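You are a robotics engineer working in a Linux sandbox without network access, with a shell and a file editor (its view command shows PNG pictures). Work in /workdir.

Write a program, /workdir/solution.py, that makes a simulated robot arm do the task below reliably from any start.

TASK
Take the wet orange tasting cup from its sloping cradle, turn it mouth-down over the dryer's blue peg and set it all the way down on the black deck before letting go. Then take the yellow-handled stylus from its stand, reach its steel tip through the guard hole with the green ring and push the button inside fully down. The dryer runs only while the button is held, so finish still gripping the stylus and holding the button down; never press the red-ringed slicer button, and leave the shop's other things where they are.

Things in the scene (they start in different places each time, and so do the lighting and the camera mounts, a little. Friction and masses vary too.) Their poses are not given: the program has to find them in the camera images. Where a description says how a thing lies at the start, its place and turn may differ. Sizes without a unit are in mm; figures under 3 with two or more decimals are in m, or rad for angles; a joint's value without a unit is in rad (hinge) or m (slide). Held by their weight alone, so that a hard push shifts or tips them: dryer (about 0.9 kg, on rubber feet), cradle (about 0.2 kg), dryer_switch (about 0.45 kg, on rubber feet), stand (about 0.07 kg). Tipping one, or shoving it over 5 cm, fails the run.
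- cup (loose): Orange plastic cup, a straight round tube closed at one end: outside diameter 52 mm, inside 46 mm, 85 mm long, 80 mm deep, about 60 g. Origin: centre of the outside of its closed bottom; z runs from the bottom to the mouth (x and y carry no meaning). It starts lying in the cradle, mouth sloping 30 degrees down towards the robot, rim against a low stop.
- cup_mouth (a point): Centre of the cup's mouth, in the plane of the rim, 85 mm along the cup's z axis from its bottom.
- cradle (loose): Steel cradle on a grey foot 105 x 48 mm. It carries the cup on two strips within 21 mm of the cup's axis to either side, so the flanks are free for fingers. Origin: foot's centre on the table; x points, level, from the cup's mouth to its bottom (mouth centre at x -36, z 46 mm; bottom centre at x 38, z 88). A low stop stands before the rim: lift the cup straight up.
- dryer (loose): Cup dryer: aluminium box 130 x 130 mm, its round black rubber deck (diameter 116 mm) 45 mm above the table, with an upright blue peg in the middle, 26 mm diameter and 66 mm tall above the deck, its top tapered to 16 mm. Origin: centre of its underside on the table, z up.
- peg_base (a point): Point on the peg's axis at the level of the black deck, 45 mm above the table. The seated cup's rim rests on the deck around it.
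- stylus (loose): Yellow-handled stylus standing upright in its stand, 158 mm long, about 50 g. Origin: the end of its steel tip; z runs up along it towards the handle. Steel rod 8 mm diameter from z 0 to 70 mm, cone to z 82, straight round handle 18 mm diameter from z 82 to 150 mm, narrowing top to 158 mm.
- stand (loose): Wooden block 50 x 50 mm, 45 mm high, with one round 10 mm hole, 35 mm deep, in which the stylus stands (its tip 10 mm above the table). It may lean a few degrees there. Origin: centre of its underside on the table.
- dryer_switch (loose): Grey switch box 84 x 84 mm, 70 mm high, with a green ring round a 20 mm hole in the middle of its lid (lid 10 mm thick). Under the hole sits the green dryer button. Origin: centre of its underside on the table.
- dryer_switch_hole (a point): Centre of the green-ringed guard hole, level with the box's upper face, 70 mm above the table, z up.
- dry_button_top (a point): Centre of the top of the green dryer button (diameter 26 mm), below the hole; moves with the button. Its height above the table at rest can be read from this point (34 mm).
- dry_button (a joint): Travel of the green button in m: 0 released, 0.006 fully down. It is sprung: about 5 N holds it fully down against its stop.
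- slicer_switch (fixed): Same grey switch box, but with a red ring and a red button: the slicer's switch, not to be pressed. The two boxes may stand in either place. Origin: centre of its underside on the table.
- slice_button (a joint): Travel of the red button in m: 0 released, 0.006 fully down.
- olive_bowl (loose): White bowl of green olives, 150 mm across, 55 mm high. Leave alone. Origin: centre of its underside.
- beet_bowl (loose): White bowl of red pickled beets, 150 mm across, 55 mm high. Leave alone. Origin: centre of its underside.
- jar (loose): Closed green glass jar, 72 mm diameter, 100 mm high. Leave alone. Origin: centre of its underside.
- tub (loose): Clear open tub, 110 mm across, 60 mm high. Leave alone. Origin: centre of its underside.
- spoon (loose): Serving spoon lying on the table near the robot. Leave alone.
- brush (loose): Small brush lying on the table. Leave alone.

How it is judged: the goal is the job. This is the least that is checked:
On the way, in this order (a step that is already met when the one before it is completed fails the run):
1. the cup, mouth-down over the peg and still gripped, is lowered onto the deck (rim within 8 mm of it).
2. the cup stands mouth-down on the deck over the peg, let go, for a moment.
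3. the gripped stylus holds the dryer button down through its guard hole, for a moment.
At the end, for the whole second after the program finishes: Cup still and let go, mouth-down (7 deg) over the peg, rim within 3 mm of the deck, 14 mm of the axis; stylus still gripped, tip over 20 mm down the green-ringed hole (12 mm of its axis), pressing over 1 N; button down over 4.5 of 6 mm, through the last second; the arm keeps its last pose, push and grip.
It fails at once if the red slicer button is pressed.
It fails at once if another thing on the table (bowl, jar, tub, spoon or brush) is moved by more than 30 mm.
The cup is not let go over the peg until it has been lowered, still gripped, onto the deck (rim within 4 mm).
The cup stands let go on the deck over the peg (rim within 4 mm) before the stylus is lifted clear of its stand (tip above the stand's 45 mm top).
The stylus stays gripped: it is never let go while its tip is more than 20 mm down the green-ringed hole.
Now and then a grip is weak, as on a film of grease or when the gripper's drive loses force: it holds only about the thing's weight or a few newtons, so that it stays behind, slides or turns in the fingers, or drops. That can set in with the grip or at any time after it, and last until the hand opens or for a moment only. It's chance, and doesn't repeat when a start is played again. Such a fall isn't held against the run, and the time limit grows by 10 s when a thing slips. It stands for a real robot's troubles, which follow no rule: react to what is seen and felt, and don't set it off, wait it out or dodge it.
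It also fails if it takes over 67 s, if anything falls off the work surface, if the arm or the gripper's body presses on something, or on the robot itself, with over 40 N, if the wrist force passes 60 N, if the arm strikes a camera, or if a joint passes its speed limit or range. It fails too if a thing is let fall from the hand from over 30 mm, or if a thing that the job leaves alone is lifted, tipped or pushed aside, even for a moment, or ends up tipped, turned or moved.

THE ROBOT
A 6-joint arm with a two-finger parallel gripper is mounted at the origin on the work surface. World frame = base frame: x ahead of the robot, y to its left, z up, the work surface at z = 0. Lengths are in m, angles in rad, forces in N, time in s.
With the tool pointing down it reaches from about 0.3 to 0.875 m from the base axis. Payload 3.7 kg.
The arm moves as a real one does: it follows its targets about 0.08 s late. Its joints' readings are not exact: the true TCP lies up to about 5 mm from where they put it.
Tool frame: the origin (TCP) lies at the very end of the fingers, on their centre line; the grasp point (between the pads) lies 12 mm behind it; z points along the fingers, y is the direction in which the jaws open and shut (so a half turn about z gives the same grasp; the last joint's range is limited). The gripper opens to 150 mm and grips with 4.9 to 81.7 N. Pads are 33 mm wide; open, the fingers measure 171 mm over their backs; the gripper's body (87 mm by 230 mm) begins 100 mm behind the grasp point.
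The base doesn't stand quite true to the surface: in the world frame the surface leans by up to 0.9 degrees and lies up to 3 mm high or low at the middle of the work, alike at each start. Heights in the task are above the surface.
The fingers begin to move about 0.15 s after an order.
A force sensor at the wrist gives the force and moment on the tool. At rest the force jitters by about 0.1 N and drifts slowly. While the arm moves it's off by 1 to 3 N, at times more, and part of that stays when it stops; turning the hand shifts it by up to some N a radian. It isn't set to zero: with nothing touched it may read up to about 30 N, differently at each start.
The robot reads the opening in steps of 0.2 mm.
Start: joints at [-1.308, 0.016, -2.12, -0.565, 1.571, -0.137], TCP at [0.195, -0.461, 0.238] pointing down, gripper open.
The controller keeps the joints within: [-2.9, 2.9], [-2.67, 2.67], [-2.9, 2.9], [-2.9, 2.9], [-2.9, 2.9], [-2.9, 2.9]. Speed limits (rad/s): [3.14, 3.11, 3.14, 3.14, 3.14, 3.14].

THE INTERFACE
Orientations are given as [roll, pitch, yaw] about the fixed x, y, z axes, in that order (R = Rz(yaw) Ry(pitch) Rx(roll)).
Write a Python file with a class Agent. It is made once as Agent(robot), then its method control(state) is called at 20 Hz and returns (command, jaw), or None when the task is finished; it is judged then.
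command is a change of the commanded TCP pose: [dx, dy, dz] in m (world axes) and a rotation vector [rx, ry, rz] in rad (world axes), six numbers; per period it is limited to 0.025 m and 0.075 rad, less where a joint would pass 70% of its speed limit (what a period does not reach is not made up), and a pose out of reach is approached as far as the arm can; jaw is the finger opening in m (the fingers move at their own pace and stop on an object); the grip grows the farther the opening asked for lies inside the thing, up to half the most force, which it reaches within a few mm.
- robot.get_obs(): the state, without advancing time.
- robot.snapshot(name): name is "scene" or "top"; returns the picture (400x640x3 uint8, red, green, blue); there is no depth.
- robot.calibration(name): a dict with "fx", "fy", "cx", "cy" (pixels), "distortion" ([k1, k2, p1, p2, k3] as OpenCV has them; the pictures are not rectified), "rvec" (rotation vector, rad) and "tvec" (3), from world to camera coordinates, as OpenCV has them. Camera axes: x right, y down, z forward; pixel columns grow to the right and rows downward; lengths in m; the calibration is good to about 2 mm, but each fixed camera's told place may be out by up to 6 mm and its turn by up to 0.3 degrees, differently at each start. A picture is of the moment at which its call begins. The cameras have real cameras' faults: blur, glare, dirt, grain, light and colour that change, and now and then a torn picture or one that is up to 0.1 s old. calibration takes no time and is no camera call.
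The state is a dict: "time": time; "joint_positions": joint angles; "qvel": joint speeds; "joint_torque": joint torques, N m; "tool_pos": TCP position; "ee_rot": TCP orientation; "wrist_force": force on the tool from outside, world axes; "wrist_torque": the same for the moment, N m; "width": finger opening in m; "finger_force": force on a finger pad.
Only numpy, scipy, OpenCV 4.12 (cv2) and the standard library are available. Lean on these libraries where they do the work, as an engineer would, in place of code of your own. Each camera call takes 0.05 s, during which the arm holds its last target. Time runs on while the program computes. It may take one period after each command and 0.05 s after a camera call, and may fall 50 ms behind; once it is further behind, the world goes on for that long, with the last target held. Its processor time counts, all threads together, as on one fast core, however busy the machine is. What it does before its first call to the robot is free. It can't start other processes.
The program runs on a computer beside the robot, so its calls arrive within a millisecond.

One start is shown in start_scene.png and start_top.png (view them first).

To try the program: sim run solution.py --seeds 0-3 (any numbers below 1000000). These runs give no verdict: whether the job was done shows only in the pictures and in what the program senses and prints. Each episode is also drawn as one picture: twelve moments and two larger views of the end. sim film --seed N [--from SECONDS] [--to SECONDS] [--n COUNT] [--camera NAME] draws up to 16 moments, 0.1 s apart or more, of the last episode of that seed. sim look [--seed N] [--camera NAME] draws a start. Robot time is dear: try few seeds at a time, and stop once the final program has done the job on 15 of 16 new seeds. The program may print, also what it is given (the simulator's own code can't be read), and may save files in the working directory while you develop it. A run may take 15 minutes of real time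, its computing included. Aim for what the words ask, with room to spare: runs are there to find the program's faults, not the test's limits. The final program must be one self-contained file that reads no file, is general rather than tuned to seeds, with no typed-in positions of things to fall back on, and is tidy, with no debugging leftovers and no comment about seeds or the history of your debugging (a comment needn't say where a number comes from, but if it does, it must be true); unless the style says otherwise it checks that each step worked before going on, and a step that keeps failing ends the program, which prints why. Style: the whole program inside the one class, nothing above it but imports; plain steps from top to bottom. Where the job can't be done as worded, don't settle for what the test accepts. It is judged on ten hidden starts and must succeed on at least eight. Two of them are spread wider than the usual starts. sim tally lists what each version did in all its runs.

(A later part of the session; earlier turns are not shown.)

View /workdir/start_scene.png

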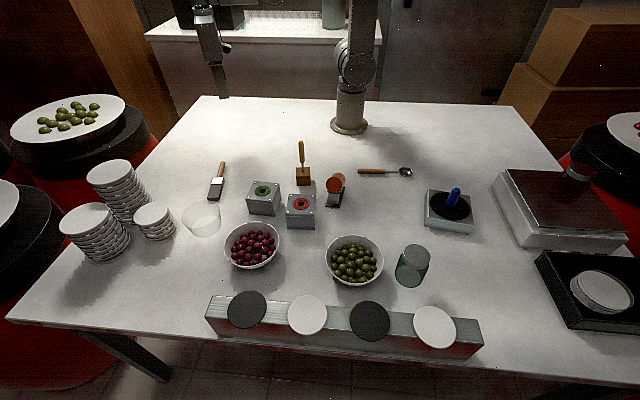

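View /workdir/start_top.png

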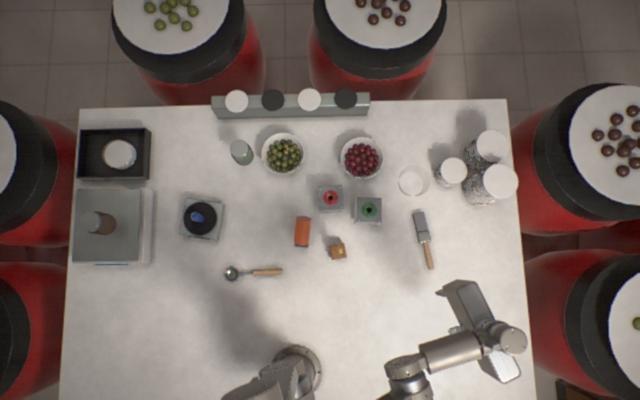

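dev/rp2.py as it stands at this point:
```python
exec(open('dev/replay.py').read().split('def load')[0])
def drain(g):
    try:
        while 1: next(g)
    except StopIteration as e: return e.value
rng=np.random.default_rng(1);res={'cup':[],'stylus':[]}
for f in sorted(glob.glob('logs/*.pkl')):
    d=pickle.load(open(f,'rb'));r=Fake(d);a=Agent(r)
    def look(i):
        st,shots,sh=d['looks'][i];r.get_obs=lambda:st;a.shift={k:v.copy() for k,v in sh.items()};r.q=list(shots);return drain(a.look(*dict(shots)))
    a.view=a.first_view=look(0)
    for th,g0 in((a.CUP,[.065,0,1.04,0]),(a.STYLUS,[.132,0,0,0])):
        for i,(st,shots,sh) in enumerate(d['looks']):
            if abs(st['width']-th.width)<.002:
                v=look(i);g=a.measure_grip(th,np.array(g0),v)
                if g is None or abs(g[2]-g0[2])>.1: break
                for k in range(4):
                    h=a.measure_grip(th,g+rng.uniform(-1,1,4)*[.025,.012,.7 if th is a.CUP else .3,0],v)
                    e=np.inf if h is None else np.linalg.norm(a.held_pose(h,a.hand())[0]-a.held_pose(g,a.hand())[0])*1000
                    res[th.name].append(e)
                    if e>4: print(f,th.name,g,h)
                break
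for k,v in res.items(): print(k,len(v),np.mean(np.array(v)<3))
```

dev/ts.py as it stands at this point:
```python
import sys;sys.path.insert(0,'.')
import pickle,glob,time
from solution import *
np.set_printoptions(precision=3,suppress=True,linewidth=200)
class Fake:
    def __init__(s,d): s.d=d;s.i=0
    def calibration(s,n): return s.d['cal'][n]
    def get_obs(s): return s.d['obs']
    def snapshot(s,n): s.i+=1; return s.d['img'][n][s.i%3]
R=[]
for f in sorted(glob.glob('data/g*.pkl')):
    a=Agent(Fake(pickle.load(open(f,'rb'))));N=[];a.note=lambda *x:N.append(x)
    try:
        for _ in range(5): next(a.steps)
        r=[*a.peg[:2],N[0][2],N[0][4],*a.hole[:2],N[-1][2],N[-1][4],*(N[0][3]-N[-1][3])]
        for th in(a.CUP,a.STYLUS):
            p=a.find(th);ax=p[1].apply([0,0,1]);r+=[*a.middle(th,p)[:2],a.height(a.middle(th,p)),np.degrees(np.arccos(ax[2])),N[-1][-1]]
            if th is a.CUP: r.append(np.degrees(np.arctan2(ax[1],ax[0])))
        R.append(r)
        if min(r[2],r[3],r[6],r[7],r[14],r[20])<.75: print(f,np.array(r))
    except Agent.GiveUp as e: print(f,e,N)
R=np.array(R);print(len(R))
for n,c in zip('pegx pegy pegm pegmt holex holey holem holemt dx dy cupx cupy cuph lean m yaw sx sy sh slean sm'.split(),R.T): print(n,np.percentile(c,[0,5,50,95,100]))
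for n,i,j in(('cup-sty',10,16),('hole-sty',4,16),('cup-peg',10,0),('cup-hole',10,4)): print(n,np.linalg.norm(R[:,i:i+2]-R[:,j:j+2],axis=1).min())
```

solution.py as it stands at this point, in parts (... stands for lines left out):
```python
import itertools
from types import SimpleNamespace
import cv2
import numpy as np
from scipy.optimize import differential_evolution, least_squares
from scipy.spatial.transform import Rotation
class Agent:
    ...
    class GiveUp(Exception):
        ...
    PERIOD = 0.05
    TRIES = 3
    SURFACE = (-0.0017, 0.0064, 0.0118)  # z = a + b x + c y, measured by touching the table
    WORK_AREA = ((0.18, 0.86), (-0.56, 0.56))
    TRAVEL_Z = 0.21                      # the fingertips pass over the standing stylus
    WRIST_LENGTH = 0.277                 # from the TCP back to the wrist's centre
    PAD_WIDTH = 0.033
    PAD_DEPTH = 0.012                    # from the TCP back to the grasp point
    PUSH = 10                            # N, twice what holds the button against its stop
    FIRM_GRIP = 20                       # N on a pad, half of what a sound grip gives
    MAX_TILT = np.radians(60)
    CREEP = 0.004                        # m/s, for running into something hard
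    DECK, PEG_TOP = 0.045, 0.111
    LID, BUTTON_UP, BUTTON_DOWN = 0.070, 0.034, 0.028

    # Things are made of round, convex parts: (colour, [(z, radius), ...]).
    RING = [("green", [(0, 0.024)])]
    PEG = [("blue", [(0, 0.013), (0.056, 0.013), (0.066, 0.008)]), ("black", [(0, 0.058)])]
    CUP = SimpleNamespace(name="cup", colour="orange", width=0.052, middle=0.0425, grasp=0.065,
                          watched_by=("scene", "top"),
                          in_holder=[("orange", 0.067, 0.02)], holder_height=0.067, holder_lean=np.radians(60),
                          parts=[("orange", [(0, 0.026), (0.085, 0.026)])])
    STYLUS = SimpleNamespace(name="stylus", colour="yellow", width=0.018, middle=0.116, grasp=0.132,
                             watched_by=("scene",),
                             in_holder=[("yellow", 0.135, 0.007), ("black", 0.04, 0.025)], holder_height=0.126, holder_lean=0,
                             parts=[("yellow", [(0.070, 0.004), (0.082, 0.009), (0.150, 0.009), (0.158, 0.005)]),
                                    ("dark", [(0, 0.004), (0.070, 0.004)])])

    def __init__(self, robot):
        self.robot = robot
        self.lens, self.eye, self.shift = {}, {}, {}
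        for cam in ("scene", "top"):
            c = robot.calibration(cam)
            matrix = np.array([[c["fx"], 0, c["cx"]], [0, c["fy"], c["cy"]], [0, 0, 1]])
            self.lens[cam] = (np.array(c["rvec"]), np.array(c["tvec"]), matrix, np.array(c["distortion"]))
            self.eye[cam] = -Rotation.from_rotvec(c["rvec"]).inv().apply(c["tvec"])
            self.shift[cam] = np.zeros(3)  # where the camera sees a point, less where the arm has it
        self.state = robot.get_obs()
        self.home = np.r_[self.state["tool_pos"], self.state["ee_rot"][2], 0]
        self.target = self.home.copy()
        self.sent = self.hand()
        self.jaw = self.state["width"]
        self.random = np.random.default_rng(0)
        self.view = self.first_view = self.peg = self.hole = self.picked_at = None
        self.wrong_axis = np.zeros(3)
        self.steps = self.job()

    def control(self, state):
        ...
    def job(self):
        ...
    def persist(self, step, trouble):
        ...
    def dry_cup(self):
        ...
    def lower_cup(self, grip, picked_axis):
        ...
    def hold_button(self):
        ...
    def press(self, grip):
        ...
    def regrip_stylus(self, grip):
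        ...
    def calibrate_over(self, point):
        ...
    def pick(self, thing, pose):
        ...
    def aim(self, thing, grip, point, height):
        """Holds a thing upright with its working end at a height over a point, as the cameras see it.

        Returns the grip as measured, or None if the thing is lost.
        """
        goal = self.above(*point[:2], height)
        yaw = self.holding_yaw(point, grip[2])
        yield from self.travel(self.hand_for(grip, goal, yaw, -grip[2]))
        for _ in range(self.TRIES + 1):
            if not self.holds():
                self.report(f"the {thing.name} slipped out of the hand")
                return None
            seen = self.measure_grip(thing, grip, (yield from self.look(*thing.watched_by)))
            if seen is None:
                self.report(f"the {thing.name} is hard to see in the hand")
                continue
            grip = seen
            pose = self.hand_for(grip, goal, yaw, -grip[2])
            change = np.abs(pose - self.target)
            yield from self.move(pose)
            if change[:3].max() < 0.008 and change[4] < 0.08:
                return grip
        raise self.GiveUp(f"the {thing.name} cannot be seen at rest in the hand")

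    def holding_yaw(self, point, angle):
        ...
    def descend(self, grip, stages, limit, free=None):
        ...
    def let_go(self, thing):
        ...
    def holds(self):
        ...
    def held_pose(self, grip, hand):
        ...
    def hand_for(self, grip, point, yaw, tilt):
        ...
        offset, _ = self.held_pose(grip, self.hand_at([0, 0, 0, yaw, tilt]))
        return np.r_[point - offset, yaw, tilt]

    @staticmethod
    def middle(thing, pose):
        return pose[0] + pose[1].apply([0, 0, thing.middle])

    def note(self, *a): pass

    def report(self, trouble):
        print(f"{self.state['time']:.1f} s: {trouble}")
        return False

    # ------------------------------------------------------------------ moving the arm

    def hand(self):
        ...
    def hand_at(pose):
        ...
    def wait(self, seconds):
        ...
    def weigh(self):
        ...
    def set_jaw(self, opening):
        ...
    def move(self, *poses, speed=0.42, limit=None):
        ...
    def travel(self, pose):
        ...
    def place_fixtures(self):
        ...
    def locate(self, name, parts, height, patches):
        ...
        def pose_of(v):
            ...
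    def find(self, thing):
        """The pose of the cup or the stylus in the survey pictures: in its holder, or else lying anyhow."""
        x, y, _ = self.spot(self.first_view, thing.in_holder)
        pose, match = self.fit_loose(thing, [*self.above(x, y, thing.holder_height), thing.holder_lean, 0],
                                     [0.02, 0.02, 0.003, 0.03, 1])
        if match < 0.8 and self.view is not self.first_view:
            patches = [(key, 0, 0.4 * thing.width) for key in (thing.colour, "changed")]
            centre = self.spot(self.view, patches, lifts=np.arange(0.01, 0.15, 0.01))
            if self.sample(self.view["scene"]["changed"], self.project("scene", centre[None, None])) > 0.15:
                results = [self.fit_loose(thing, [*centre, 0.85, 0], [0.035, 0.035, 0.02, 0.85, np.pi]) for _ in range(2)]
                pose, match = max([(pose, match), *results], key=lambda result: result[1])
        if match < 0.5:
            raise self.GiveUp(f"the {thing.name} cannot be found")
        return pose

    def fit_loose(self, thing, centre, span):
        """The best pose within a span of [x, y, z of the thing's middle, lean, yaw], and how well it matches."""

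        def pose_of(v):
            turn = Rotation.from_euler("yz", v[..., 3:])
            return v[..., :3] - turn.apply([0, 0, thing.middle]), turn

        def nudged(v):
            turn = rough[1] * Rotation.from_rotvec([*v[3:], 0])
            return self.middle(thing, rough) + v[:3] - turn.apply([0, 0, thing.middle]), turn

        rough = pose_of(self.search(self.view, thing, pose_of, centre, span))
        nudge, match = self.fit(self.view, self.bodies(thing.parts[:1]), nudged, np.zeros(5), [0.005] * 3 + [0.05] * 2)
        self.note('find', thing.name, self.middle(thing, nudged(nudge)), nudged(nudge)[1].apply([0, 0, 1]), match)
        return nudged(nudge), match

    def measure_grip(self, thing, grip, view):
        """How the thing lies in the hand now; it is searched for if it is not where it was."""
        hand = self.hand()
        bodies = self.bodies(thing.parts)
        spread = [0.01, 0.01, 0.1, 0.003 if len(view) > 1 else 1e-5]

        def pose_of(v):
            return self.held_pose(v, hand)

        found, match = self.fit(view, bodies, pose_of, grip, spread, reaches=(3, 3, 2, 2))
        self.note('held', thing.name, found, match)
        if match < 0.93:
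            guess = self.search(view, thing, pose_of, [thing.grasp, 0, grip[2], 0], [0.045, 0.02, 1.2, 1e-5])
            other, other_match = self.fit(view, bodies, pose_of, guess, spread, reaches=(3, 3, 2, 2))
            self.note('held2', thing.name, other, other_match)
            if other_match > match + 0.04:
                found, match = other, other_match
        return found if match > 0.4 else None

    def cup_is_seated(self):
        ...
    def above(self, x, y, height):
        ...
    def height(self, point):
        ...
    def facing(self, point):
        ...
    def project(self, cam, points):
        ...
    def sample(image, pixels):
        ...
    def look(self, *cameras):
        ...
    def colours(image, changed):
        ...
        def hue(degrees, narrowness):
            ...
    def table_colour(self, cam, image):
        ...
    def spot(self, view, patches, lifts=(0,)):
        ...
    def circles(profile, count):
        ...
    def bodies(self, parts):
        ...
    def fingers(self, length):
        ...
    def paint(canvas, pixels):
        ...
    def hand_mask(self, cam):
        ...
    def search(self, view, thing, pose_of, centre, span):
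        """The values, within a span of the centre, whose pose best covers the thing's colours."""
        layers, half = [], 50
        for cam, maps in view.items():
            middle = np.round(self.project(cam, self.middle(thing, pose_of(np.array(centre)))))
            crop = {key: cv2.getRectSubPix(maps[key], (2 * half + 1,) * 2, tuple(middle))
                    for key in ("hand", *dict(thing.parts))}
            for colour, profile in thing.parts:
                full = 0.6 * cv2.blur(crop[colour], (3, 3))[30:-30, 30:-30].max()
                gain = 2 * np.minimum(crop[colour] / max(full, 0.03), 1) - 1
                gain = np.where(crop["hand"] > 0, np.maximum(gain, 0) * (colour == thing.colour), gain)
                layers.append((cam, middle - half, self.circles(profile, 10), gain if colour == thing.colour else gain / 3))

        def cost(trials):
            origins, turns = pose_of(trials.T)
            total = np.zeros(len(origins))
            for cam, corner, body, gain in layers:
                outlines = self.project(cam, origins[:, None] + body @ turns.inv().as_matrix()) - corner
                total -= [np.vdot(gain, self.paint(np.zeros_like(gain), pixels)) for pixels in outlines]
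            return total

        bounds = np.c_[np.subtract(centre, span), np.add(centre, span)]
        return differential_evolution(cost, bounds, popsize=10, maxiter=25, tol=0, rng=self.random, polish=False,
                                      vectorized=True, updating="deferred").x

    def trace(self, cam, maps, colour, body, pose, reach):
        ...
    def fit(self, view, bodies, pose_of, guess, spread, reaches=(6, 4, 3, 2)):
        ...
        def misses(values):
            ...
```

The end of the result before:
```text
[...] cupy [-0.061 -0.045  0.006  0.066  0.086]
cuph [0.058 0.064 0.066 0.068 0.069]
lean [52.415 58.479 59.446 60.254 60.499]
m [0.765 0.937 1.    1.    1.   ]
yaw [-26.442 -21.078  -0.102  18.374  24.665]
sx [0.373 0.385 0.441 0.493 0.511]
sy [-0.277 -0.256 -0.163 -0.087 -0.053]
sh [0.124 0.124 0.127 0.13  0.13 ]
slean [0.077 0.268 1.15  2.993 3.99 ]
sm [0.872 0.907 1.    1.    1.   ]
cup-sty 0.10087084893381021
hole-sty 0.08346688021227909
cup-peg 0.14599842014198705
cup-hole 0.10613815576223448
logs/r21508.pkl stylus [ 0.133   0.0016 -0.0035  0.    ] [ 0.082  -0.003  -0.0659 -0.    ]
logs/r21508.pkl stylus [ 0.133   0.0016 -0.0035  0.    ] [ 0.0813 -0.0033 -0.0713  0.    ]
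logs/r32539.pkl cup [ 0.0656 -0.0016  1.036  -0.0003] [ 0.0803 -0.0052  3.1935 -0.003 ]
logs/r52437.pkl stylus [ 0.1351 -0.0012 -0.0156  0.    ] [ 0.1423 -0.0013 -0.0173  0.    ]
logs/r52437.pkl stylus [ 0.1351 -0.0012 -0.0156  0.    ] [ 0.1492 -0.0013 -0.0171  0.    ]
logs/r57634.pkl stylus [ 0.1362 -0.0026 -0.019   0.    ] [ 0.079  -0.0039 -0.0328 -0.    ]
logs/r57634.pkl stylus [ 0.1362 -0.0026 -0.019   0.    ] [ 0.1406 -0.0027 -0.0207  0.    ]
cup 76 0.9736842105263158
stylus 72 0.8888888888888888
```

```bash
cd /workdir; python3 - <<'E'
exec(open('dev/ed.py').read())
rep('gain = np.where(crop["hand"] > 0, np.maximum(gain, 0) * (colour == thing.colour), gain)','gain[crop["hand"] > 0] = 0')
rep("[thing.grasp, 0, grip[2], 0], [0.045, 0.02, 1.2, 1e-5])","[thing.grasp, 0, grip[2] / 2, 0],\n                                [0.035, 0.02, abs(grip[2]) / 2 + 0.4, 1e-5])")
rep("            grip = seen\n","""            grip = seen
            if abs(grip[2]) > self.MAX_TILT + 0.2:
                raise self.GiveUp(f"the {thing.name} has turned too far in the hand to be held upright")
""")
save()
E
cat > dev/sp.py <<'E'
exec(open('dev/ts.py').read().split('R=[]')[0])
import itertools
V={'y':[("yellow",.135,.007)],'y2':[("yellow",.135,.007),("yellow",.155,.007)],'yb':[("yellow",.135,.007),("black",.04,.025)],'y3':[("yellow",.15,.007)]}
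out={k:[] for k in V}
for f in sorted(glob.glob('data/g*.pkl')):
    a=Agent(Fake(pickle.load(open(f,'rb'))))
    for _ in range(5): next(a.steps)
    x,y=np.meshgrid(*(np.arange(lo,hi,.004) for lo,hi in a.WORK_AREA))
    for k,P in V.items():
        S=1
        for (c,h,r),cam in itertools.product(P,a.view):
            fl=a.sample(a.view[cam][c],a.project(cam,a.above(x,y,h)));i,o=(cv2.GaussianBlur(fl,(0,0),q*r/.004) for q in(.7,2));S=S*np.maximum(i-o,0)
        box=(x>.35)&(x<.53)&(y>-.3)&(y<-.03);i=(S*box).argmax();far=np.hypot(x-x.flat[i],y-y.flat[i])>.04;j=(S*far).argmax()
        out[k].append((round((S.flat[j]/S.flat[i])**(1/len(P)),2),f[6:9],round(x.flat[j],2),round(y.flat[j],2)))
for k in out: print(k,[tuple(map(str,o)) for o in sorted(out[k])[-5:]])
E
python3 dev/sp.py; python3 dev/rp2.py
```

```text
y [('0.17', '081', '0.49', '0.16'), ('0.19', '062', '0.51', '-0.11'), ('0.2', '083', '0.4', '-0.17'), ('0.23', '057', '0.48', '0.12'), ('0.36', '056', '0.56', '0.3')]
y2 [('0.1', '083', '0.49', '-0.15'), ('0.13', '079', '0.56', '0.24'), ('0.18', '056', '0.8', '0.47'), ('0.18', '062', '0.51', '-0.11'), ('0.19', '038', '0.52', '-0.04')]
yb [('0.68', '062', '0.66', '0.25'), ('0.71', '018', '0.62', '0.28'), ('0.93', '005', '0.67', '0.22'), ('1.05', '081', '0.52', '0.26'), ('1.41', '056', '0.56', '0.3')]
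y3 [('0.17', '057', '0.5', '0.12'), ('0.17', '081', '0.51', '0.16'), ('0.21', '062', '0.51', '-0.11'), ('0.25', '079', '0.55', '0.25'), ('0.45', '056', '0.71', '0.05')]
logs/r32539.pkl stylus [ 0.1224  0.0027 -0.027  -0.    ] [ 0.1312 -0.0046  0.7256 -0.    ]
logs/r32539.pkl stylus [ 0.1224  0.0027 -0.027  -0.    ] [ 0.1311 -0.0035  0.7328 -0.    ]
logs/r32539.pkl stylus [ 0.1224  0.0027 -0.027  -0.    ] [ 0.1313 -0.0045  0.7273 -0.    ]
logs/r32539.pkl stylus [ 0.1224  0.0027 -0.027  -0.    ] None
logs/r44919.pkl stylus [ 0.1343 -0.0002  0.0156 -0.    ] [ 0.1388 -0.0004  0.0121 -0.    ]
logs/r99031.pkl cup [ 0.0621 -0.0053  1.0314 -0.0006] [ 0.0611 -0.0084  1.1301 -0.0011]
logs/r99031.pkl cup [ 0.0621 -0.0053  1.0314 -0.0006] [ 0.0605 -0.0165  1.4441 -0.0016]
cup 76 0.9473684210526315
stylus 76 0.9342105263157895
```

```bash
cd /workdir; sed -i 's/("black", 0.04, 0.025)/("yellow", 0.155, 0.007)/' solution.py; sed -i 's/r\[20\])<.75/r[20])<.7 or r[14]<.92 or abs(r[13]-60)>2.5/' dev/ts.py; python3 dev/ts.py
```

```text
data/g046_10587.pkl [ 0.621  0.265  0.943  1.     0.602 -0.171  1.     1.    -0.001  0.005  0.499 -0.032  0.058 52.415  0.907 11.561  0.451 -0.174  0.124  1.394  1.   ]
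data/g075_19290.pkl [ 0.534  0.29   0.94   1.     0.485 -0.093  1.     1.    -0.003  0.001  0.599  0.007  0.068 57.212  0.765  2.273  0.486 -0.225  0.127  1.135  0.938]
data/g079_20536.pkl [  0.524   0.258   0.686   0.993   0.593  -0.168   1.      1.     -0.003   0.002   0.614   0.049   0.066  58.753   0.994 -11.556   0.47   -0.119   0.125   3.438   0.987]
88
pegx [0.476 0.5   0.574 0.639 0.657]
pegy [0.178 0.191 0.254 0.318 0.34 ]
pegm [0.686 0.752 0.911 0.946 0.968]
pegmt [0.871 0.927 1.    1.    1.   ]
holex [0.483 0.504 0.576 0.621 0.651]
holey [-0.371 -0.359 -0.184 -0.094 -0.073]
holem [0.935 1.    1.    1.    1.   ]
holemt [1. 1. 1. 1. 1.]
dx [-0.009 -0.005 -0.003  0.001  0.001]
dy [-0.006 -0.003  0.001  0.005  0.007]
cupx [0.457 0.467 0.541 0.617 0.641]
cupy [-0.061 -0.045  0.006  0.066  0.086]
cuph [0.058 0.064 0.066 0.067 0.069]
lean [52.415 58.405 59.446 60.248 60.499]
m [0.765 0.937 1.    1.    1.   ]
yaw [-26.442 -20.756  -0.102  18.379  24.665]
sx [0.373 0.385 0.443 0.493 0.511]
sy [-0.277 -0.258 -0.163 -0.087 -0.053]
sh [0.123 0.124 0.127 0.129 0.13 ]
slean [0.077 0.28  1.158 3.006 3.99 ]
sm [0.872 0.907 1.    1.    1.   ]
cup-sty 0.10085079898352461
hole-sty 0.08346688021227909
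cup-peg 0.14599842014198705
cup-hole 0.10613815576223448
```

```bash
cd /workdir; python3 - <<'E'
exec(open('dev/ed.py').read())
rep("[0.02, 0.02, 0.003, 0.03, 1])","[0.02, 0.02, 0, 0, 1], [0.005, 0.005, 0, 0.05, thing.holder_play])")
rep("results = [self.fit_loose(thing, [*centre, 0.85, 0], [0.035, 0.035, 0.02, 0.85, np.pi]) for _ in range(2)]",
    "results = [self.fit_loose(thing, [*centre, 0.85, 0], [0.035, 0.035, 0.02, 0.85, np.pi],\n                                          [0.005, 0.005, 0.005, 0.05, 0.05]) for _ in range(2)]")
rep("def fit_loose(self, thing, centre, span):","def fit_loose(self, thing, centre, span, spread):")
rep("nudged, np.zeros(5), [0.005] * 3 + [0.05] * 2)","nudged, np.zeros(5), spread)")
between("    CUP = Simple","    def __init__",'''    # 'middle' and 'grasp' lie along z; 'in_holder' and 'holder_...' tell how a thing starts in its cradle or stand.
    CUP = SimpleNamespace(
        name="cup", colour="orange", width=0.052, middle=0.0425, grasp=0.065, watched_by=("scene", "top"),
        parts=[("orange", [(0, 0.026), (0.085, 0.026)])],
        in_holder=[("orange", 0.067, 0.02)],
        holder_height=0.067, holder_lean=np.radians(60), holder_play=0)
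    STYLUS = SimpleNamespace(
        name="stylus", colour="yellow", width=0.018, middle=0.116, grasp=0.132, watched_by=("scene",),
        parts=[("yellow", [(0.070, 0.004), (0.082, 0.009), (0.150, 0.009), (0.158, 0.005)]),
               ("dark", [(0, 0.004), (0.070, 0.004)])],
        in_holder=[("yellow", 0.135, 0.007), ("yellow", 0.155, 0.007)],
        holder_height=0.126, holder_lean=0, holder_play=0.05)

''')
rep("0.003 if len(view) > 1 else 1e-5]","0.003 if len(view) > 1 else 0]");rep("+ 0.4, 1e-5])","+ 0.4, 0])")
save()
E
python3 dev/ts.py | head -30; cp solution.py dev/with_notes.py; sed -i '/self\.note(/d' solution.py; python3 - <<'E'
exec(open('/workdir/dev/ed.py').read())
rep("    def note(self, *a): pass\n\n","");save()
E
cat solution.py; awk 'length>120' solution.py
```

```text
data/g046_10587.pkl [ 0.621  0.265  0.943  1.     0.602 -0.171  1.     1.    -0.001  0.005  0.499 -0.033  0.067 60.001  0.912 11.691  0.451 -0.174  0.126  1.35   1.   ]
data/g075_19290.pkl [ 0.534  0.29   0.94   1.     0.485 -0.093  1.     1.    -0.003  0.001  0.599  0.007  0.067 60.015  0.756  2.572  0.485 -0.225  0.126  0.907  0.925]
data/g079_20536.pkl [  0.524   0.258   0.686   0.993   0.593  -0.168   1.      1.     -0.003   0.002   0.614   0.049   0.067  60.006   1.    -11.762   0.471  -0.119   0.126   3.381   0.987]
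88
pegx [0.476 0.5   0.574 0.639 0.657]
pegy [0.178 0.191 0.254 0.318 0.34 ]
pegm [0.686 0.752 0.911 0.946 0.968]
pegmt [0.871 0.927 1.    1.    1.   ]
holex [0.483 0.504 0.576 0.621 0.651]
holey [-0.371 -0.359 -0.184 -0.094 -0.073]
holem [0.935 1.    1.    1.    1.   ]
holemt [1. 1. 1. 1. 1.]
dx [-0.009 -0.005 -0.003  0.001  0.001]
dy [-0.006 -0.003  0.001  0.005  0.007]
cupx [0.458 0.467 0.541 0.618 0.641]
cupy [-0.061 -0.045  0.007  0.066  0.086]
cuph [0.067 0.067 0.067 0.067 0.067]
lean [60.    60.    60.003 60.02  60.058]
m [0.756 0.938 1.    1.    1.   ]
yaw [-26.598 -20.618  -0.03   18.764  25.039]
sx [0.373 0.385 0.443 0.492 0.51 ]
sy [-0.277 -0.258 -0.163 -0.087 -0.053]
sh [0.126 0.126 0.126 0.126 0.126]
slean [0.136 0.385 1.299 3.201 4.062]
sm [0.873 0.897 1.    1.    1.   ]
cup-sty 0.10119717252464619
hole-sty 0.08371601838881022
cup-peg 0.14616084061128712
cup-hole 0.10644442572808477
import itertools
from types import SimpleNamespace

import cv2
import numpy as np
from scipy.optimize import differential_evolution, least_squares
from scipy.spatial.transform import Rotation


class Agent:
    """Sets the cup on the dryer's peg, then holds the dryer's button down with the stylus.

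    Hand pose: [x, y, z, yaw, tilt] of the TCP; the tilt turns the hand about the line of its jaws.
    A thing's pose: (origin, rotation). Its origin is its working end (the cup's mouth, the
    stylus's tip), and its z axis runs from there towards the end that is gripped.
    Grip: [along, across, angle, aside], how a thing lies between the pads (see held_pose).
    Steps that move the arm are generators which yield one command per control period.
    """

    class GiveUp(Exception):
        """A step cannot be done; the message says why."""

    PERIOD = 0.05
    TRIES = 3
    SURFACE = (-0.0017, 0.0064, 0.0118)  # z = a + b x + c y, measured by touching the table
    WORK_AREA = ((0.18, 0.86), (-0.56, 0.56))
    TRAVEL_Z = 0.21                      # the fingertips pass over the standing stylus
    WRIST_LENGTH = 0.277                 # from the TCP back to the wrist's centre
    PAD_WIDTH = 0.033
    PAD_DEPTH = 0.012                    # from the TCP back to the grasp point
    PUSH = 10                            # N, twice what holds the button against its stop
    FIRM_GRIP = 20                       # N on a pad, half of what a sound grip gives
    MAX_TILT = np.radians(60)
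    CREEP = 0.004                        # m/s, for running into something hard
    DECK, PEG_TOP = 0.045, 0.111
    LID, BUTTON_UP, BUTTON_DOWN = 0.070, 0.034, 0.028

    # Things are made of round, convex parts: (colour, [(z, radius), ...]).
    RING = [("green", [(0, 0.024)])]
    PEG = [("blue", [(0, 0.013), (0.056, 0.013), (0.066, 0.008)]), ("black", [(0, 0.058)])]
    # 'middle' and 'grasp' lie along z; 'in_holder' and 'holder_...' tell how a thing starts in its cradle or stand.
    CUP = SimpleNamespace(
        name="cup", colour="orange", width=0.052, middle=0.0425, grasp=0.065, watched_by=("scene", "top"),
        parts=[("orange", [(0, 0.026), (0.085, 0.026)])],
        in_holder=[("orange", 0.067, 0.02)],
        holder_height=0.067, holder_lean=np.radians(60), holder_play=0)
    STYLUS = SimpleNamespace(
        name="stylus", colour="yellow", width=0.018, middle=0.116, grasp=0.132, watched_by=("scene",),
        parts=[("yellow", [(0.070, 0.004), (0.082, 0.009), (0.150, 0.009), (0.158, 0.005)]),
               ("dark", [(0, 0.004), (0.070, 0.004)])],
        in_holder=[("yellow", 0.135, 0.007), ("yellow", 0.155, 0.007)],
        holder_height=0.126, holder_lean=0, holder_play=0.05)

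    def __init__(self, robot):
        self.robot = robot
        self.lens, self.eye, self.shift = {}, {}, {}
        for cam in ("scene", "top"):
            c = robot.calibration(cam)
            matrix = np.array([[c["fx"], 0, c["cx"]], [0, c["fy"], c["cy"]], [0, 0, 1]])
            self.lens[cam] = (np.array(c["rvec"]), np.array(c["tvec"]), matrix, np.array(c["distortion"]))
            self.eye[cam] = -Rotation.from_rotvec(c["rvec"]).inv().apply(c["tvec"])
            self.shift[cam] = np.zeros(3)  # where the camera sees a point, less where the arm has it
        self.state = robot.get_obs()
        self.home = np.r_[self.state["tool_pos"], self.state["ee_rot"][2], 0]
        self.target = self.home.copy()
        self.sent = self.hand()
        self.jaw = self.state["width"]
        self.random = np.random.default_rng(0)
        self.view = self.first_view = self.peg = self.hole = self.picked_at = None
        self.wrong_axis = np.zeros(3)
        self.steps = self.job()

    def control(self, state):
        self.state = state
        try:
            return next(self.steps, None)
        except self.GiveUp as reason:
            print(f"Stopped at {state['time']:.1f} s: {reason}")
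            return None

    # ------------------------------------------------------------------ the job

    def job(self):
        self.view = self.first_view = yield from self.look("scene", "top")
        self.place_fixtures()

        yield from self.calibrate_over(self.spot(self.view, self.CUP.in_holder))
        yield from self.persist(self.dry_cup, "the cup could not be set on the dryer")
        yield from self.calibrate_over(self.hole)
        yield from self.persist(self.hold_button, "the dryer button could not be held down")
        print(f"Done at {self.state['time']:.1f} s: cup on the dryer, button held down.")

    def persist(self, step, trouble):
        """Repeats a step until it works, each time from new pictures taken with the arm out of the way."""
        for attempt in range(self.TRIES):
            if attempt:
                yield from self.travel(self.home)
                self.view = yield from self.look("scene", "top")
                self.place_fixtures()
            if (yield from step()):
                return
        raise self.GiveUp(trouble)

    def dry_cup(self):
        origin, turn = self.find(self.CUP)
        axis = turn.apply([0, 0, 1])
        if axis[2] < 0.3 and axis @ self.wrong_axis > 0:
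            origin, turn = origin + 2 * self.CUP.middle * axis, turn * Rotation.from_euler("x", np.pi)
        grip = yield from self.pick(self.CUP, (origin, turn))
        if grip is None or not (yield from self.lower_cup(grip, turn.apply([0, 0, 1]))):
            return False
        yield from self.let_go(self.CUP)
        yield from self.move(np.r_[self.target[:2], self.TRAVEL_Z, self.target[3:]])
        return (yield from self.cup_is_seated()) or self.report("the cup is not standing on the deck")

    def lower_cup(self, grip, picked_axis):
        """Brings the gripped cup mouth-down over the peg and down until its rim meets the deck."""
        for _ in range(self.TRIES):
            grip = yield from self.aim(self.CUP, grip, self.peg, self.PEG_TOP + 0.035)
            if grip is None:
                return False
            stages = [(self.PEG_TOP + 0.006, 0.07), (self.PEG_TOP - 0.008, 0.025), (self.DECK + 0.005, 0.05)]
            rim = yield from self.descend(grip, stages, 4)
            if rim is None:
                rim = yield from self.descend(grip, [(self.DECK - 0.006, 1.5 * self.CREEP)], 3)
            if not self.holds():
                return self.report("the cup slipped out of the hand over the peg")
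            if (rim is not None and abs(rim - self.DECK) < 0.003) or (yield from self.cup_is_seated()):
                return True
            if picked_axis[2] < 0.3 and rim is not None and rim > self.PEG_TOP - 0.008:
                # A fallen cup's outline does not tell its ends apart, but the peg does.
                self.report("the cup was picked up the wrong way round and is laid back")
                self.wrong_axis = picked_axis
                yield from self.travel(self.picked_at + [0, 0, 0.012, 0, 0])
                yield from self.move(self.picked_at, speed=2 * self.CREEP, limit=3)
                yield from self.let_go(self.CUP)
                return False
            self.report("the cup has not come down on the deck")
        raise self.GiveUp("the cup does not go down over the peg")

    def hold_button(self):
        grip = yield from self.pick(self.STYLUS, self.find(self.STYLUS))
        # The scene camera is least sure along its line of sight, so a miss is followed up that way first.
        offsets = Rotation.from_euler("z", self.facing(self.hole)).apply(
            [(0, 0, 0), (0.006, 0, 0), (-0.006, 0, 0), (0, 0.006, 0), (0, -0.006, 0)]).tolist()
        for _ in range(len(offsets)):
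            if grip is not None:
                grip = yield from self.aim(self.STYLUS, grip, self.hole + offsets[0], self.LID + 0.06)
            if grip is None:
                return False
            if self.state["finger_force"] < self.FIRM_GRIP:
                self.report("the grip on the stylus has gone weak")
                grip = yield from self.regrip_stylus(grip)
                continue
            stages = [(self.LID + 0.005, 0.08), (self.LID - 0.004, 3 * self.CREEP), (self.BUTTON_UP + 0.002, 0.04)]
            tip = yield from self.descend(grip, stages, 4)
            if tip is not None and tip > self.LID - 0.005:
                self.report("the stylus met the lid beside the guard hole")
                offsets.pop(0)
                continue
            tip = yield from self.press(grip)
            if not self.holds():
                return self.report("the stylus slipped out of the hand")
            if tip is None:
                self.report("the stylus slides in the fingers")
                grip = yield from self.regrip_stylus(grip)
            elif abs(tip - self.BUTTON_DOWN) > 0.005:
                self.report("the push did not end at the button's stop")
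            else:
                return True
        raise self.GiveUp("the stylus does not get the button down")

    def press(self, grip):
        """Pushes down until the push is firm and lasts. Returns the tip's height, or None if the stylus slides."""
        free = yield from self.weigh()
        stages = [(self.BUTTON_DOWN - 0.004, 1.5 * self.CREEP), (self.BUTTON_DOWN - 0.012, 3 * self.CREEP)]
        for _ in range(self.TRIES):
            tip = yield from self.descend(grip, stages, self.PUSH, free)
            if tip is None:
                break
            yield from self.wait(0.2)
            push = (yield from self.weigh())[2] - free[2]
            if push > 0.8 * self.PUSH:
                return tip
        return None

    def regrip_stylus(self, grip):
        """Stands the stylus on its flat tip on the lid, clear of the hole, and opens the fingers for a moment."""
        grip = yield from self.aim(self.STYLUS, grip, self.hole + [0.03, 0, 0], self.LID + 0.06)
        if grip is not None:
            yield from self.descend(grip, [(self.LID + 0.005, 0.08), (self.LID - 0.005, 2 * self.CREEP)], 2.5)
            closed, self.jaw = self.jaw, self.STYLUS.width + 0.012
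            yield from self.wait(0.15)
            self.jaw = closed
            yield from self.wait(0.5)
        return grip

    # ------------------------------------------------------------------ handling things

    def calibrate_over(self, point):
        """Shows the open fingers to the scene camera over a point, and ties the camera to the arm there."""
        self.jaw = 0.07
        yield from self.travel([*point[:2], point[2] + 0.08, self.facing(point) - np.radians(50), 0])
        view = yield from self.look("scene")
        view["scene"]["hand"][:] = 0
        origin, turn = self.hand()
        fingers = [("dark", finger) for finger in self.fingers(0.045)]
        picture_axes = np.linalg.svd([origin - self.eye["scene"]])[2][1:]
        offset, match = self.fit(view, fingers, lambda v: (origin + v @ picture_axes, turn), [0, 0], 0.006)
        if match < 0.5:
            self.report("the fingers are hard to see, so the camera's calibration stays as it is")
            return
        self.shift["scene"] += offset @ picture_axes
        self.place_fixtures()

    def pick(self, thing, pose):
        """Grips a thing across its axis and lifts it. Returns the grip, or None if it stayed behind."""
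        origin, turn = pose
        axis = turn.apply([0, 0, 1])
        if axis[2] > 0.98:
            yaw = self.facing(origin)
        else:
            yaw = np.arctan(axis[1] / axis[0])
        lean = np.arctan2(axis[:2] @ [np.cos(yaw), np.sin(yaw)], axis[2])
        tilt = lean - np.clip(lean, -self.MAX_TILT, self.MAX_TILT)
        grip = np.array([thing.grasp, 0, lean - tilt, 0])
        grasp = self.hand_for(grip, origin, yaw, tilt)
        raised = max(0.002 + self.PAD_WIDTH / 2 * abs(np.sin(tilt)) - self.height(grasp), 0)  # keeps the fingers off the table
        grip[1] = raised * np.sign(lean)
        self.picked_at = grasp = self.hand_for(grip, origin, yaw, tilt)
        wrist = grasp[:3] + self.hand_at(grasp)[1].apply([0, 0, self.WRIST_LENGTH])
        if not 0.3 < np.hypot(*wrist[:2]) < 0.86:
            raise self.GiveUp(f"the {thing.name} lies out of reach")

        self.jaw = thing.width + 0.02
        ready = np.r_[grasp[:2], max(grasp[2] + 0.06, 0.125), grasp[3:]]
        yield from self.travel(ready)
        if not (yield from self.move(grasp, speed=0.08, limit=4)):
            yield from self.move(np.r_[ready[:2], self.target[2] + 0.03, ready[3:]], limit=np.inf)
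            raise self.GiveUp(f"something is in the way of the fingers round the {thing.name}")
        for _ in range(self.TRIES):
            yield from self.set_jaw(thing.width - 0.01)
            if not self.holds() or self.state["finger_force"] > self.FIRM_GRIP:
                break
            self.report(f"the grip on the {thing.name} is weak")
            yield from self.let_go(thing)
        if self.holds():
            slanting = thing is self.STYLUS and 0.4 < axis[2] < 0.98  # fallen into a hole: drawn out lengthwise
            yield from self.move(grasp + np.r_[0.07 * axis if slanting else [0, 0, 0.045], 0, 0], speed=0.12)
        if self.holds():
            return grip
        self.report(f"the {thing.name} is not in the hand")
        yield from self.let_go(thing)
        return None

    def aim(self, thing, grip, point, height):
        """Holds a thing upright with its working end at a height over a point, as the cameras see it.

        Returns the grip as measured, or None if the thing is lost.
        """
        goal = self.above(*point[:2], height)
< truncated lines 291-448 >
...ugh in ((self.view, 0.7), (self.first_view, 0.4)):
            guess = self.spot(view, patches)[:2]
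            (scene, match), (top, top_match) = (
                self.fit({cam: view[cam]}, self.bodies(parts), pose_of, guess, 0.02) for cam in ("scene", "top"))
            if match > enough and np.linalg.norm(top - scene) < 0.04:
                return self.above(*scene, height), np.r_[top - scene, 0] if top_match > 0.5 else None
        raise self.GiveUp(f"the {name} cannot be seen")

    def find(self, thing):
        """The pose of the cup or the stylus in the survey pictures: in its holder, or else lying anyhow."""
        x, y, _ = self.spot(self.first_view, thing.in_holder)
        pose, match = self.fit_loose(thing, [*self.above(x, y, thing.holder_height), thing.holder_lean, 0],
                                     [0.02, 0.02, 0, 0, 1], [0.005, 0.005, 0, 0.05, thing.holder_play])
        if match < 0.8 and self.view is not self.first_view:
            patches = [(key, 0, 0.4 * thing.width) for key in (thing.colour, "changed")]
            centre = self.spot(self.view, patches, lifts=np.arange(0.01, 0.15, 0.01))
            if self.sample(self.view["scene"]["changed"], self.project("scene", centre[None, None])) > 0.15:
                results = [self.fit_loose(thing, [*centre, 0.85, 0], [0.035, 0.035, 0.02, 0.85, np.pi],
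                                          [0.005, 0.005, 0.005, 0.05, 0.05]) for _ in range(2)]
                pose, match = max([(pose, match), *results], key=lambda result: result[1])
        if match < 0.5:
            raise self.GiveUp(f"the {thing.name} cannot be found")
        return pose

    def fit_loose(self, thing, centre, span, spread):
        """The best pose within a span of [x, y, z of the thing's middle, lean, yaw], and how well it matches."""

        def pose_of(v):
            turn = Rotation.from_euler("yz", v[..., 3:])
            return v[..., :3] - turn.apply([0, 0, thing.middle]), turn

        def nudged(v):
            turn = rough[1] * Rotation.from_rotvec([*v[3:], 0])
            return self.middle(thing, rough) + v[:3] - turn.apply([0, 0, thing.middle]), turn

        rough = pose_of(self.search(self.view, thing, pose_of, centre, span))
        nudge, match = self.fit(self.view, self.bodies(thing.parts[:1]), nudged, np.zeros(5), spread)
        return nudged(nudge), match

    def measure_grip(self, thing, grip, view):
        """How the thing lies in the hand now; it is searched for if it is not where it was."""
        hand = self.hand()
        bodies = self.bodies(thing.parts)
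        spread = [0.01, 0.01, 0.1, 0.003 if len(view) > 1 else 0]

        def pose_of(v):
            return self.held_pose(v, hand)

        found, match = self.fit(view, bodies, pose_of, grip, spread, reaches=(3, 3, 2, 2))
        if match < 0.93:
            guess = self.search(view, thing, pose_of, [thing.grasp, 0, grip[2] / 2, 0],
                                [0.035, 0.02, abs(grip[2]) / 2 + 0.4, 0])
            other, other_match = self.fit(view, bodies, pose_of, guess, spread, reaches=(3, 3, 2, 2))
            if other_match > match + 0.04:
                found, match = other, other_match
        return found if match > 0.4 else None

    def cup_is_seated(self):
        """Looks whether the cup stands upright over the peg with its rim on the deck."""
        view = yield from self.look("scene", "top")
        offset, match = self.fit(view, self.bodies(self.CUP.parts),
                                 lambda v: (self.peg + v[:3], Rotation.from_rotvec([*v[3:], 0])),
                                 np.zeros(5), [0.005] * 3 + [0.05] * 2)
        return match > 0.45 and np.hypot(*offset[:2]) < 0.014 and offset[2] < 0.004 and np.hypot(*offset[3:]) < 0.12

    # ------------------------------------------------------------------ pictures

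    def above(self, x, y, height):
        return np.stack([x, y, self.SURFACE[0] + self.SURFACE[1] * x + self.SURFACE[2] * y + height], axis=-1)

    def height(self, point):
        return point[2] - self.above(*point[:2], 0)[2]

    def facing(self, point):
        """The yaw at which the scene camera looks between the fingers."""
        x, y, _ = self.eye["scene"] - point
        return np.arctan2(y, x)

    def project(self, cam, points):
        pixels = cv2.projectPoints((points + self.shift[cam]).reshape(-1, 3), *self.lens[cam])[0]
        return pixels.reshape(*points.shape[:-1], 2).astype(float)

    @staticmethod
    def sample(image, pixels):
        return cv2.remap(image, pixels.astype(np.float32), None, cv2.INTER_LINEAR)

    def look(self, *cameras):
        """For each camera, maps of how dark and how strongly of each colour the picture is."""
        yield from self.wait(0.15)  # lets the arm come to rest
        frames = {cam: [self.robot.snapshot(cam) for _ in range(3)] for cam in cameras}
        self.state = self.robot.get_obs()
        view = {}
        for cam, (a, b, c) in frames.items():
            image = np.maximum(np.minimum(a, b), np.minimum(np.maximum(a, b), c))  # median: drops a bad frame
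            image = image / self.table_colour(cam, image)
            changed = np.ones(image.shape[:2], np.float32)
            if self.first_view:
                changed = np.minimum(0.7 * sum(cv2.split(cv2.absdiff(image, self.first_view[cam]["image"]))), 1)
            view[cam] = {"image": image, "changed": changed, "hand": self.hand_mask(cam), **self.colours(image, changed)}
        return view

    @staticmethod
    def colours(image, changed):
        """How strongly each pixel of a white-balanced picture has each of the things' colours."""
        grey = sum(cv2.split(image)) / 3
        red, green, blue = cv2.split(cv2.GaussianBlur(image, (3, 3), 0.6))
        u, v = red - (green + blue) / 2, (green - blue) * 0.866

        def hue(degrees, narrowness):
            cos, sin = np.float32([np.cos(np.radians(degrees)), np.sin(np.radians(degrees))])
            return u * cos + v * sin - narrowness * np.abs(v * cos - u * sin)

        dark = np.minimum(np.clip(1 - grey, 0, 0.6), changed)  # steel parts, without the clutter that stands still
        orange = np.maximum(hue(18, 1.2), 0)
        return {"dark": dark, "black": -np.log(grey + 0.1), "orange": orange, "blue": np.maximum(hue(228, 1.2), 0),
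                # Glare tints dark things and washes out their colour, so these two are taken more broadly.
                "green": np.maximum(hue(140, 0), -0.1),
                "yellow": np.maximum(hue(49, 1.2) - 0.7 * orange, 0.15 * dark)}

    def table_colour(self, cam, image):
        """The bare table's colour all over a picture, to be taken as white."""
        small = cv2.resize(image, None, fx=1 / 8, fy=1 / 8, interpolation=cv2.INTER_AREA).astype(np.float32)
        corners = np.array(list(itertools.product(*self.WORK_AREA, [0])))
        area = self.paint(np.zeros(small.shape[:2], np.uint8), self.project(cam, corners) / 8) > 0
        usual = np.maximum(np.median(small[area], axis=0), 1)
        ratio = small / usual
        bare = np.float32(area & (ratio.min(axis=2) > 0.65) & (np.ptp(ratio, axis=2) < 0.2))[..., None].repeat(3, axis=2)
        local = (cv2.GaussianBlur(small * bare, (0, 0), 3) + 0.02 * usual) / (cv2.GaussianBlur(bare, (0, 0), 3) + 0.02)
        return cv2.resize(local, image.shape[1::-1])

    def spot(self, view, patches, lifts=(0,)):
        """Where both cameras best show the (colour, height, radius) patches, raised by one of the lifts.

        Returns the centre of the first patch.
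        """
        step, found = 0.004, []
        x, y = np.meshgrid(*(np.arange(low, high, 5 * step) for low, high in self.WORK_AREA))
        for lift in lifts:
            score = 1
            for (colour, height, radius), cam in itertools.product(patches, view):
                pixels = cv2.resize(self.project(cam, self.above(x, y, height + lift)), None, fx=5, fy=5)
                flat = self.sample(view[cam][colour], pixels)
                inner, outer = (cv2.GaussianBlur(flat, (0, 0), k * radius / step) for k in (0.7, 2))
                score = score * np.maximum(inner - outer, 0)
            grid = cv2.resize(self.above(x, y, patches[0][1] + lift), None, fx=5, fy=5)
            found.append((score.max(), grid.reshape(-1, 3)[score.argmax()]))
        return max(found, key=lambda item: item[0])[1]

    @staticmethod
    def circles(profile, count):
        angles = np.linspace(0, 2 * np.pi, count, endpoint=False)
        return np.array([(radius * np.cos(a), radius * np.sin(a), z) for z, radius in profile for a in angles])

    def bodies(self, parts):
        return [(colour, self.circles(profile, 32)) for colour, profile in parts]

    def fingers(self, length):
        half = self.state["width"] / 2
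        return [np.array(list(itertools.product((-0.0165, 0.0165), (side * half, side * (half + 0.0105)), (0, length))))
                for side in (1, -1)]

    @staticmethod
    def paint(canvas, pixels):
        return cv2.fillConvexPoly(canvas, cv2.convexHull(np.round(pixels * 16).astype(np.int32)), 1, shift=4)

    def hand_mask(self, cam):
        """Where in a camera's picture the fingers and the gripper's body are."""
        origin, turn = self.hand()
        housing = np.array(list(itertools.product((-0.0435, 0.0435), (-0.115, 0.115), (0.105, 0.2))))
        mask = np.zeros((400, 640), np.float32)
        for box in (*self.fingers(0.11), housing):
            self.paint(mask, self.project(cam, origin + turn.apply(box)))
        return mask

    def search(self, view, thing, pose_of, centre, span):
        """The values, within a span of the centre, whose pose best covers the thing's colours."""
        layers, half = [], 50
        for cam, maps in view.items():
            middle = np.round(self.project(cam, self.middle(thing, pose_of(np.array(centre)))))
            crop = {key: cv2.getRectSubPix(maps[key], (2 * half + 1,) * 2, tuple(middle))
                    for key in ("hand", *dict(thing.parts))}
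            for colour, profile in thing.parts:
                full = 0.6 * cv2.blur(crop[colour], (3, 3))[30:-30, 30:-30].max()
                gain = 2 * np.minimum(crop[colour] / max(full, 0.03), 1) - 1
                gain[crop["hand"] > 0] = 0
                layers.append((cam, middle - half, self.circles(profile, 10), gain if colour == thing.colour else gain / 3))

        def cost(trials):
            origins, turns = pose_of(trials.T)
            total = np.zeros(len(origins))
            for cam, corner, body, gain in layers:
                outlines = self.project(cam, origins[:, None] + body @ turns.inv().as_matrix()) - corner
                total -= [np.vdot(gain, self.paint(np.zeros_like(gain), pixels)) for pixels in outlines]
            return total

        bounds = np.c_[np.subtract(centre, span), np.add(centre, span)]
        return differential_evolution(cost, bounds, popsize=10, maxiter=25, tol=0, rng=self.random, polish=False,
                                      vectorized=True, updating="deferred").x

    def trace(self, cam, maps, colour, body, pose, reach):
        """Looks for the picture's edge across each point of a convex body's outline.

        Returns the points in the body's frame, the outline's normals, the edge pixels and their weights.
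        """
        origin, turn = pose
        pixels = self.project(cam, origin + turn.apply(body))
        hull = cv2.convexHull(pixels.astype(np.float32), returnPoints=False).ravel()
        hull = np.r_[hull, hull[0]]
        sides = np.diff(pixels[hull], axis=0)
        lengths = np.linalg.norm(sides, axis=1)
        ends = np.r_[0, lengths.cumsum()]
        along = np.arange(0, ends[-1])
        side = np.searchsorted(ends, along, side="right") - 1
        points = np.stack([np.interp(along, ends, column) for column in body[hull].T], axis=1)
        normals = sides[side, ::-1] * [1, -1] / lengths[side, None]
        outline = self.project(cam, origin + turn.apply(points))

        offsets = np.arange(-reach - 0.75, reach + 0.8, 0.25)
        profile = self.sample(maps[colour], outline[:, None] + offsets[:, None] * normals[:, None])
        offsets, drop = offsets[3:-3], np.maximum(profile[:, :-6] - profile[:, 6:], 0)
        peak = offsets[(drop * np.exp(-0.5 * (offsets / reach) ** 2)).argmax(axis=1)]
        drop = drop * (np.abs(offsets - peak[:, None]) <= 1)
        edge = outline + normals * (drop ** 2 @ offsets / ((drop ** 2).sum(axis=1) + 1e-9))[:, None]
        strength = drop.max(axis=1)
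        weights = np.minimum(strength / max(np.percentile(strength, 70), 0.03), 1)
        seen = self.sample(maps["hand"], outline[None])[0] == 0
        return points[seen], normals[seen], edge[seen], weights[seen]

    def fit(self, view, bodies, pose_of, guess, spread, reaches=(6, 4, 3, 2)):
        """Refines the values that give a pose until the bodies' outlines lie on the pictures' edges.

        Returns the values and the share of the outline that has an edge on it.
        """
        guess, count = np.array(guess, float), len(guess)
        pairs = [(cam, colour, body) for cam in view for colour, body in bodies]
        values = np.zeros(count + len(pairs))  # in spreads; the rest let blur swell each outline a little

        def misses(values):
            origin, turn = pose_of(guess + values[:count] * spread)
            return np.concatenate([
                ((self.project(cam, origin + turn.apply(points)) - edge) * normals).sum(axis=1) + 0.2 * swell
                for (cam, points, normals, edge, _), swell in zip(traces, values[count:])])

        for reach in reaches:
            pose = pose_of(guess + values[:count] * spread)
            traces = [(cam, *self.trace(cam, view[cam], colour, body, pose, reach)) for cam, colour, body in pairs]
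            traces = [trace for trace in traces if len(trace[1])]
            if not traces:
                return guess, 0
            weights = np.concatenate([trace[-1] for trace in traces])
            values = least_squares(lambda v: np.r_[2 * weights * misses(v), v], values, loss="soft_l1", ftol=1e-2).x
        return guess + values[:count] * spread, np.mean((weights > 0.35) & (np.abs(misses(values)) < 1))
        raised = max(0.002 + self.PAD_WIDTH / 2 * abs(np.sin(tilt)) - self.height(grasp), 0)  # keeps the fingers off the table
        yaw = side * max(side * self.facing(point) + np.radians(108), abs(np.arctan2(point[1], point[0])) + np.radians(64))
        seconds = np.max([1.5 * distance / speed, 1.5 * angle / 1.35, np.sqrt(4 * distance), np.sqrt(angle)], axis=0) + 1e-3
            view[cam] = {"image": image, "changed": changed, "hand": self.hand_mask(cam), **self.colours(image, changed)}
        bare = np.float32(area & (ratio.min(axis=2) > 0.65) & (np.ptp(ratio, axis=2) < 0.2))[..., None].repeat(3, axis=2)
                layers.append((cam, middle - half, self.circles(profile, 10), gain if colour == thing.colour else gain / 3))
```

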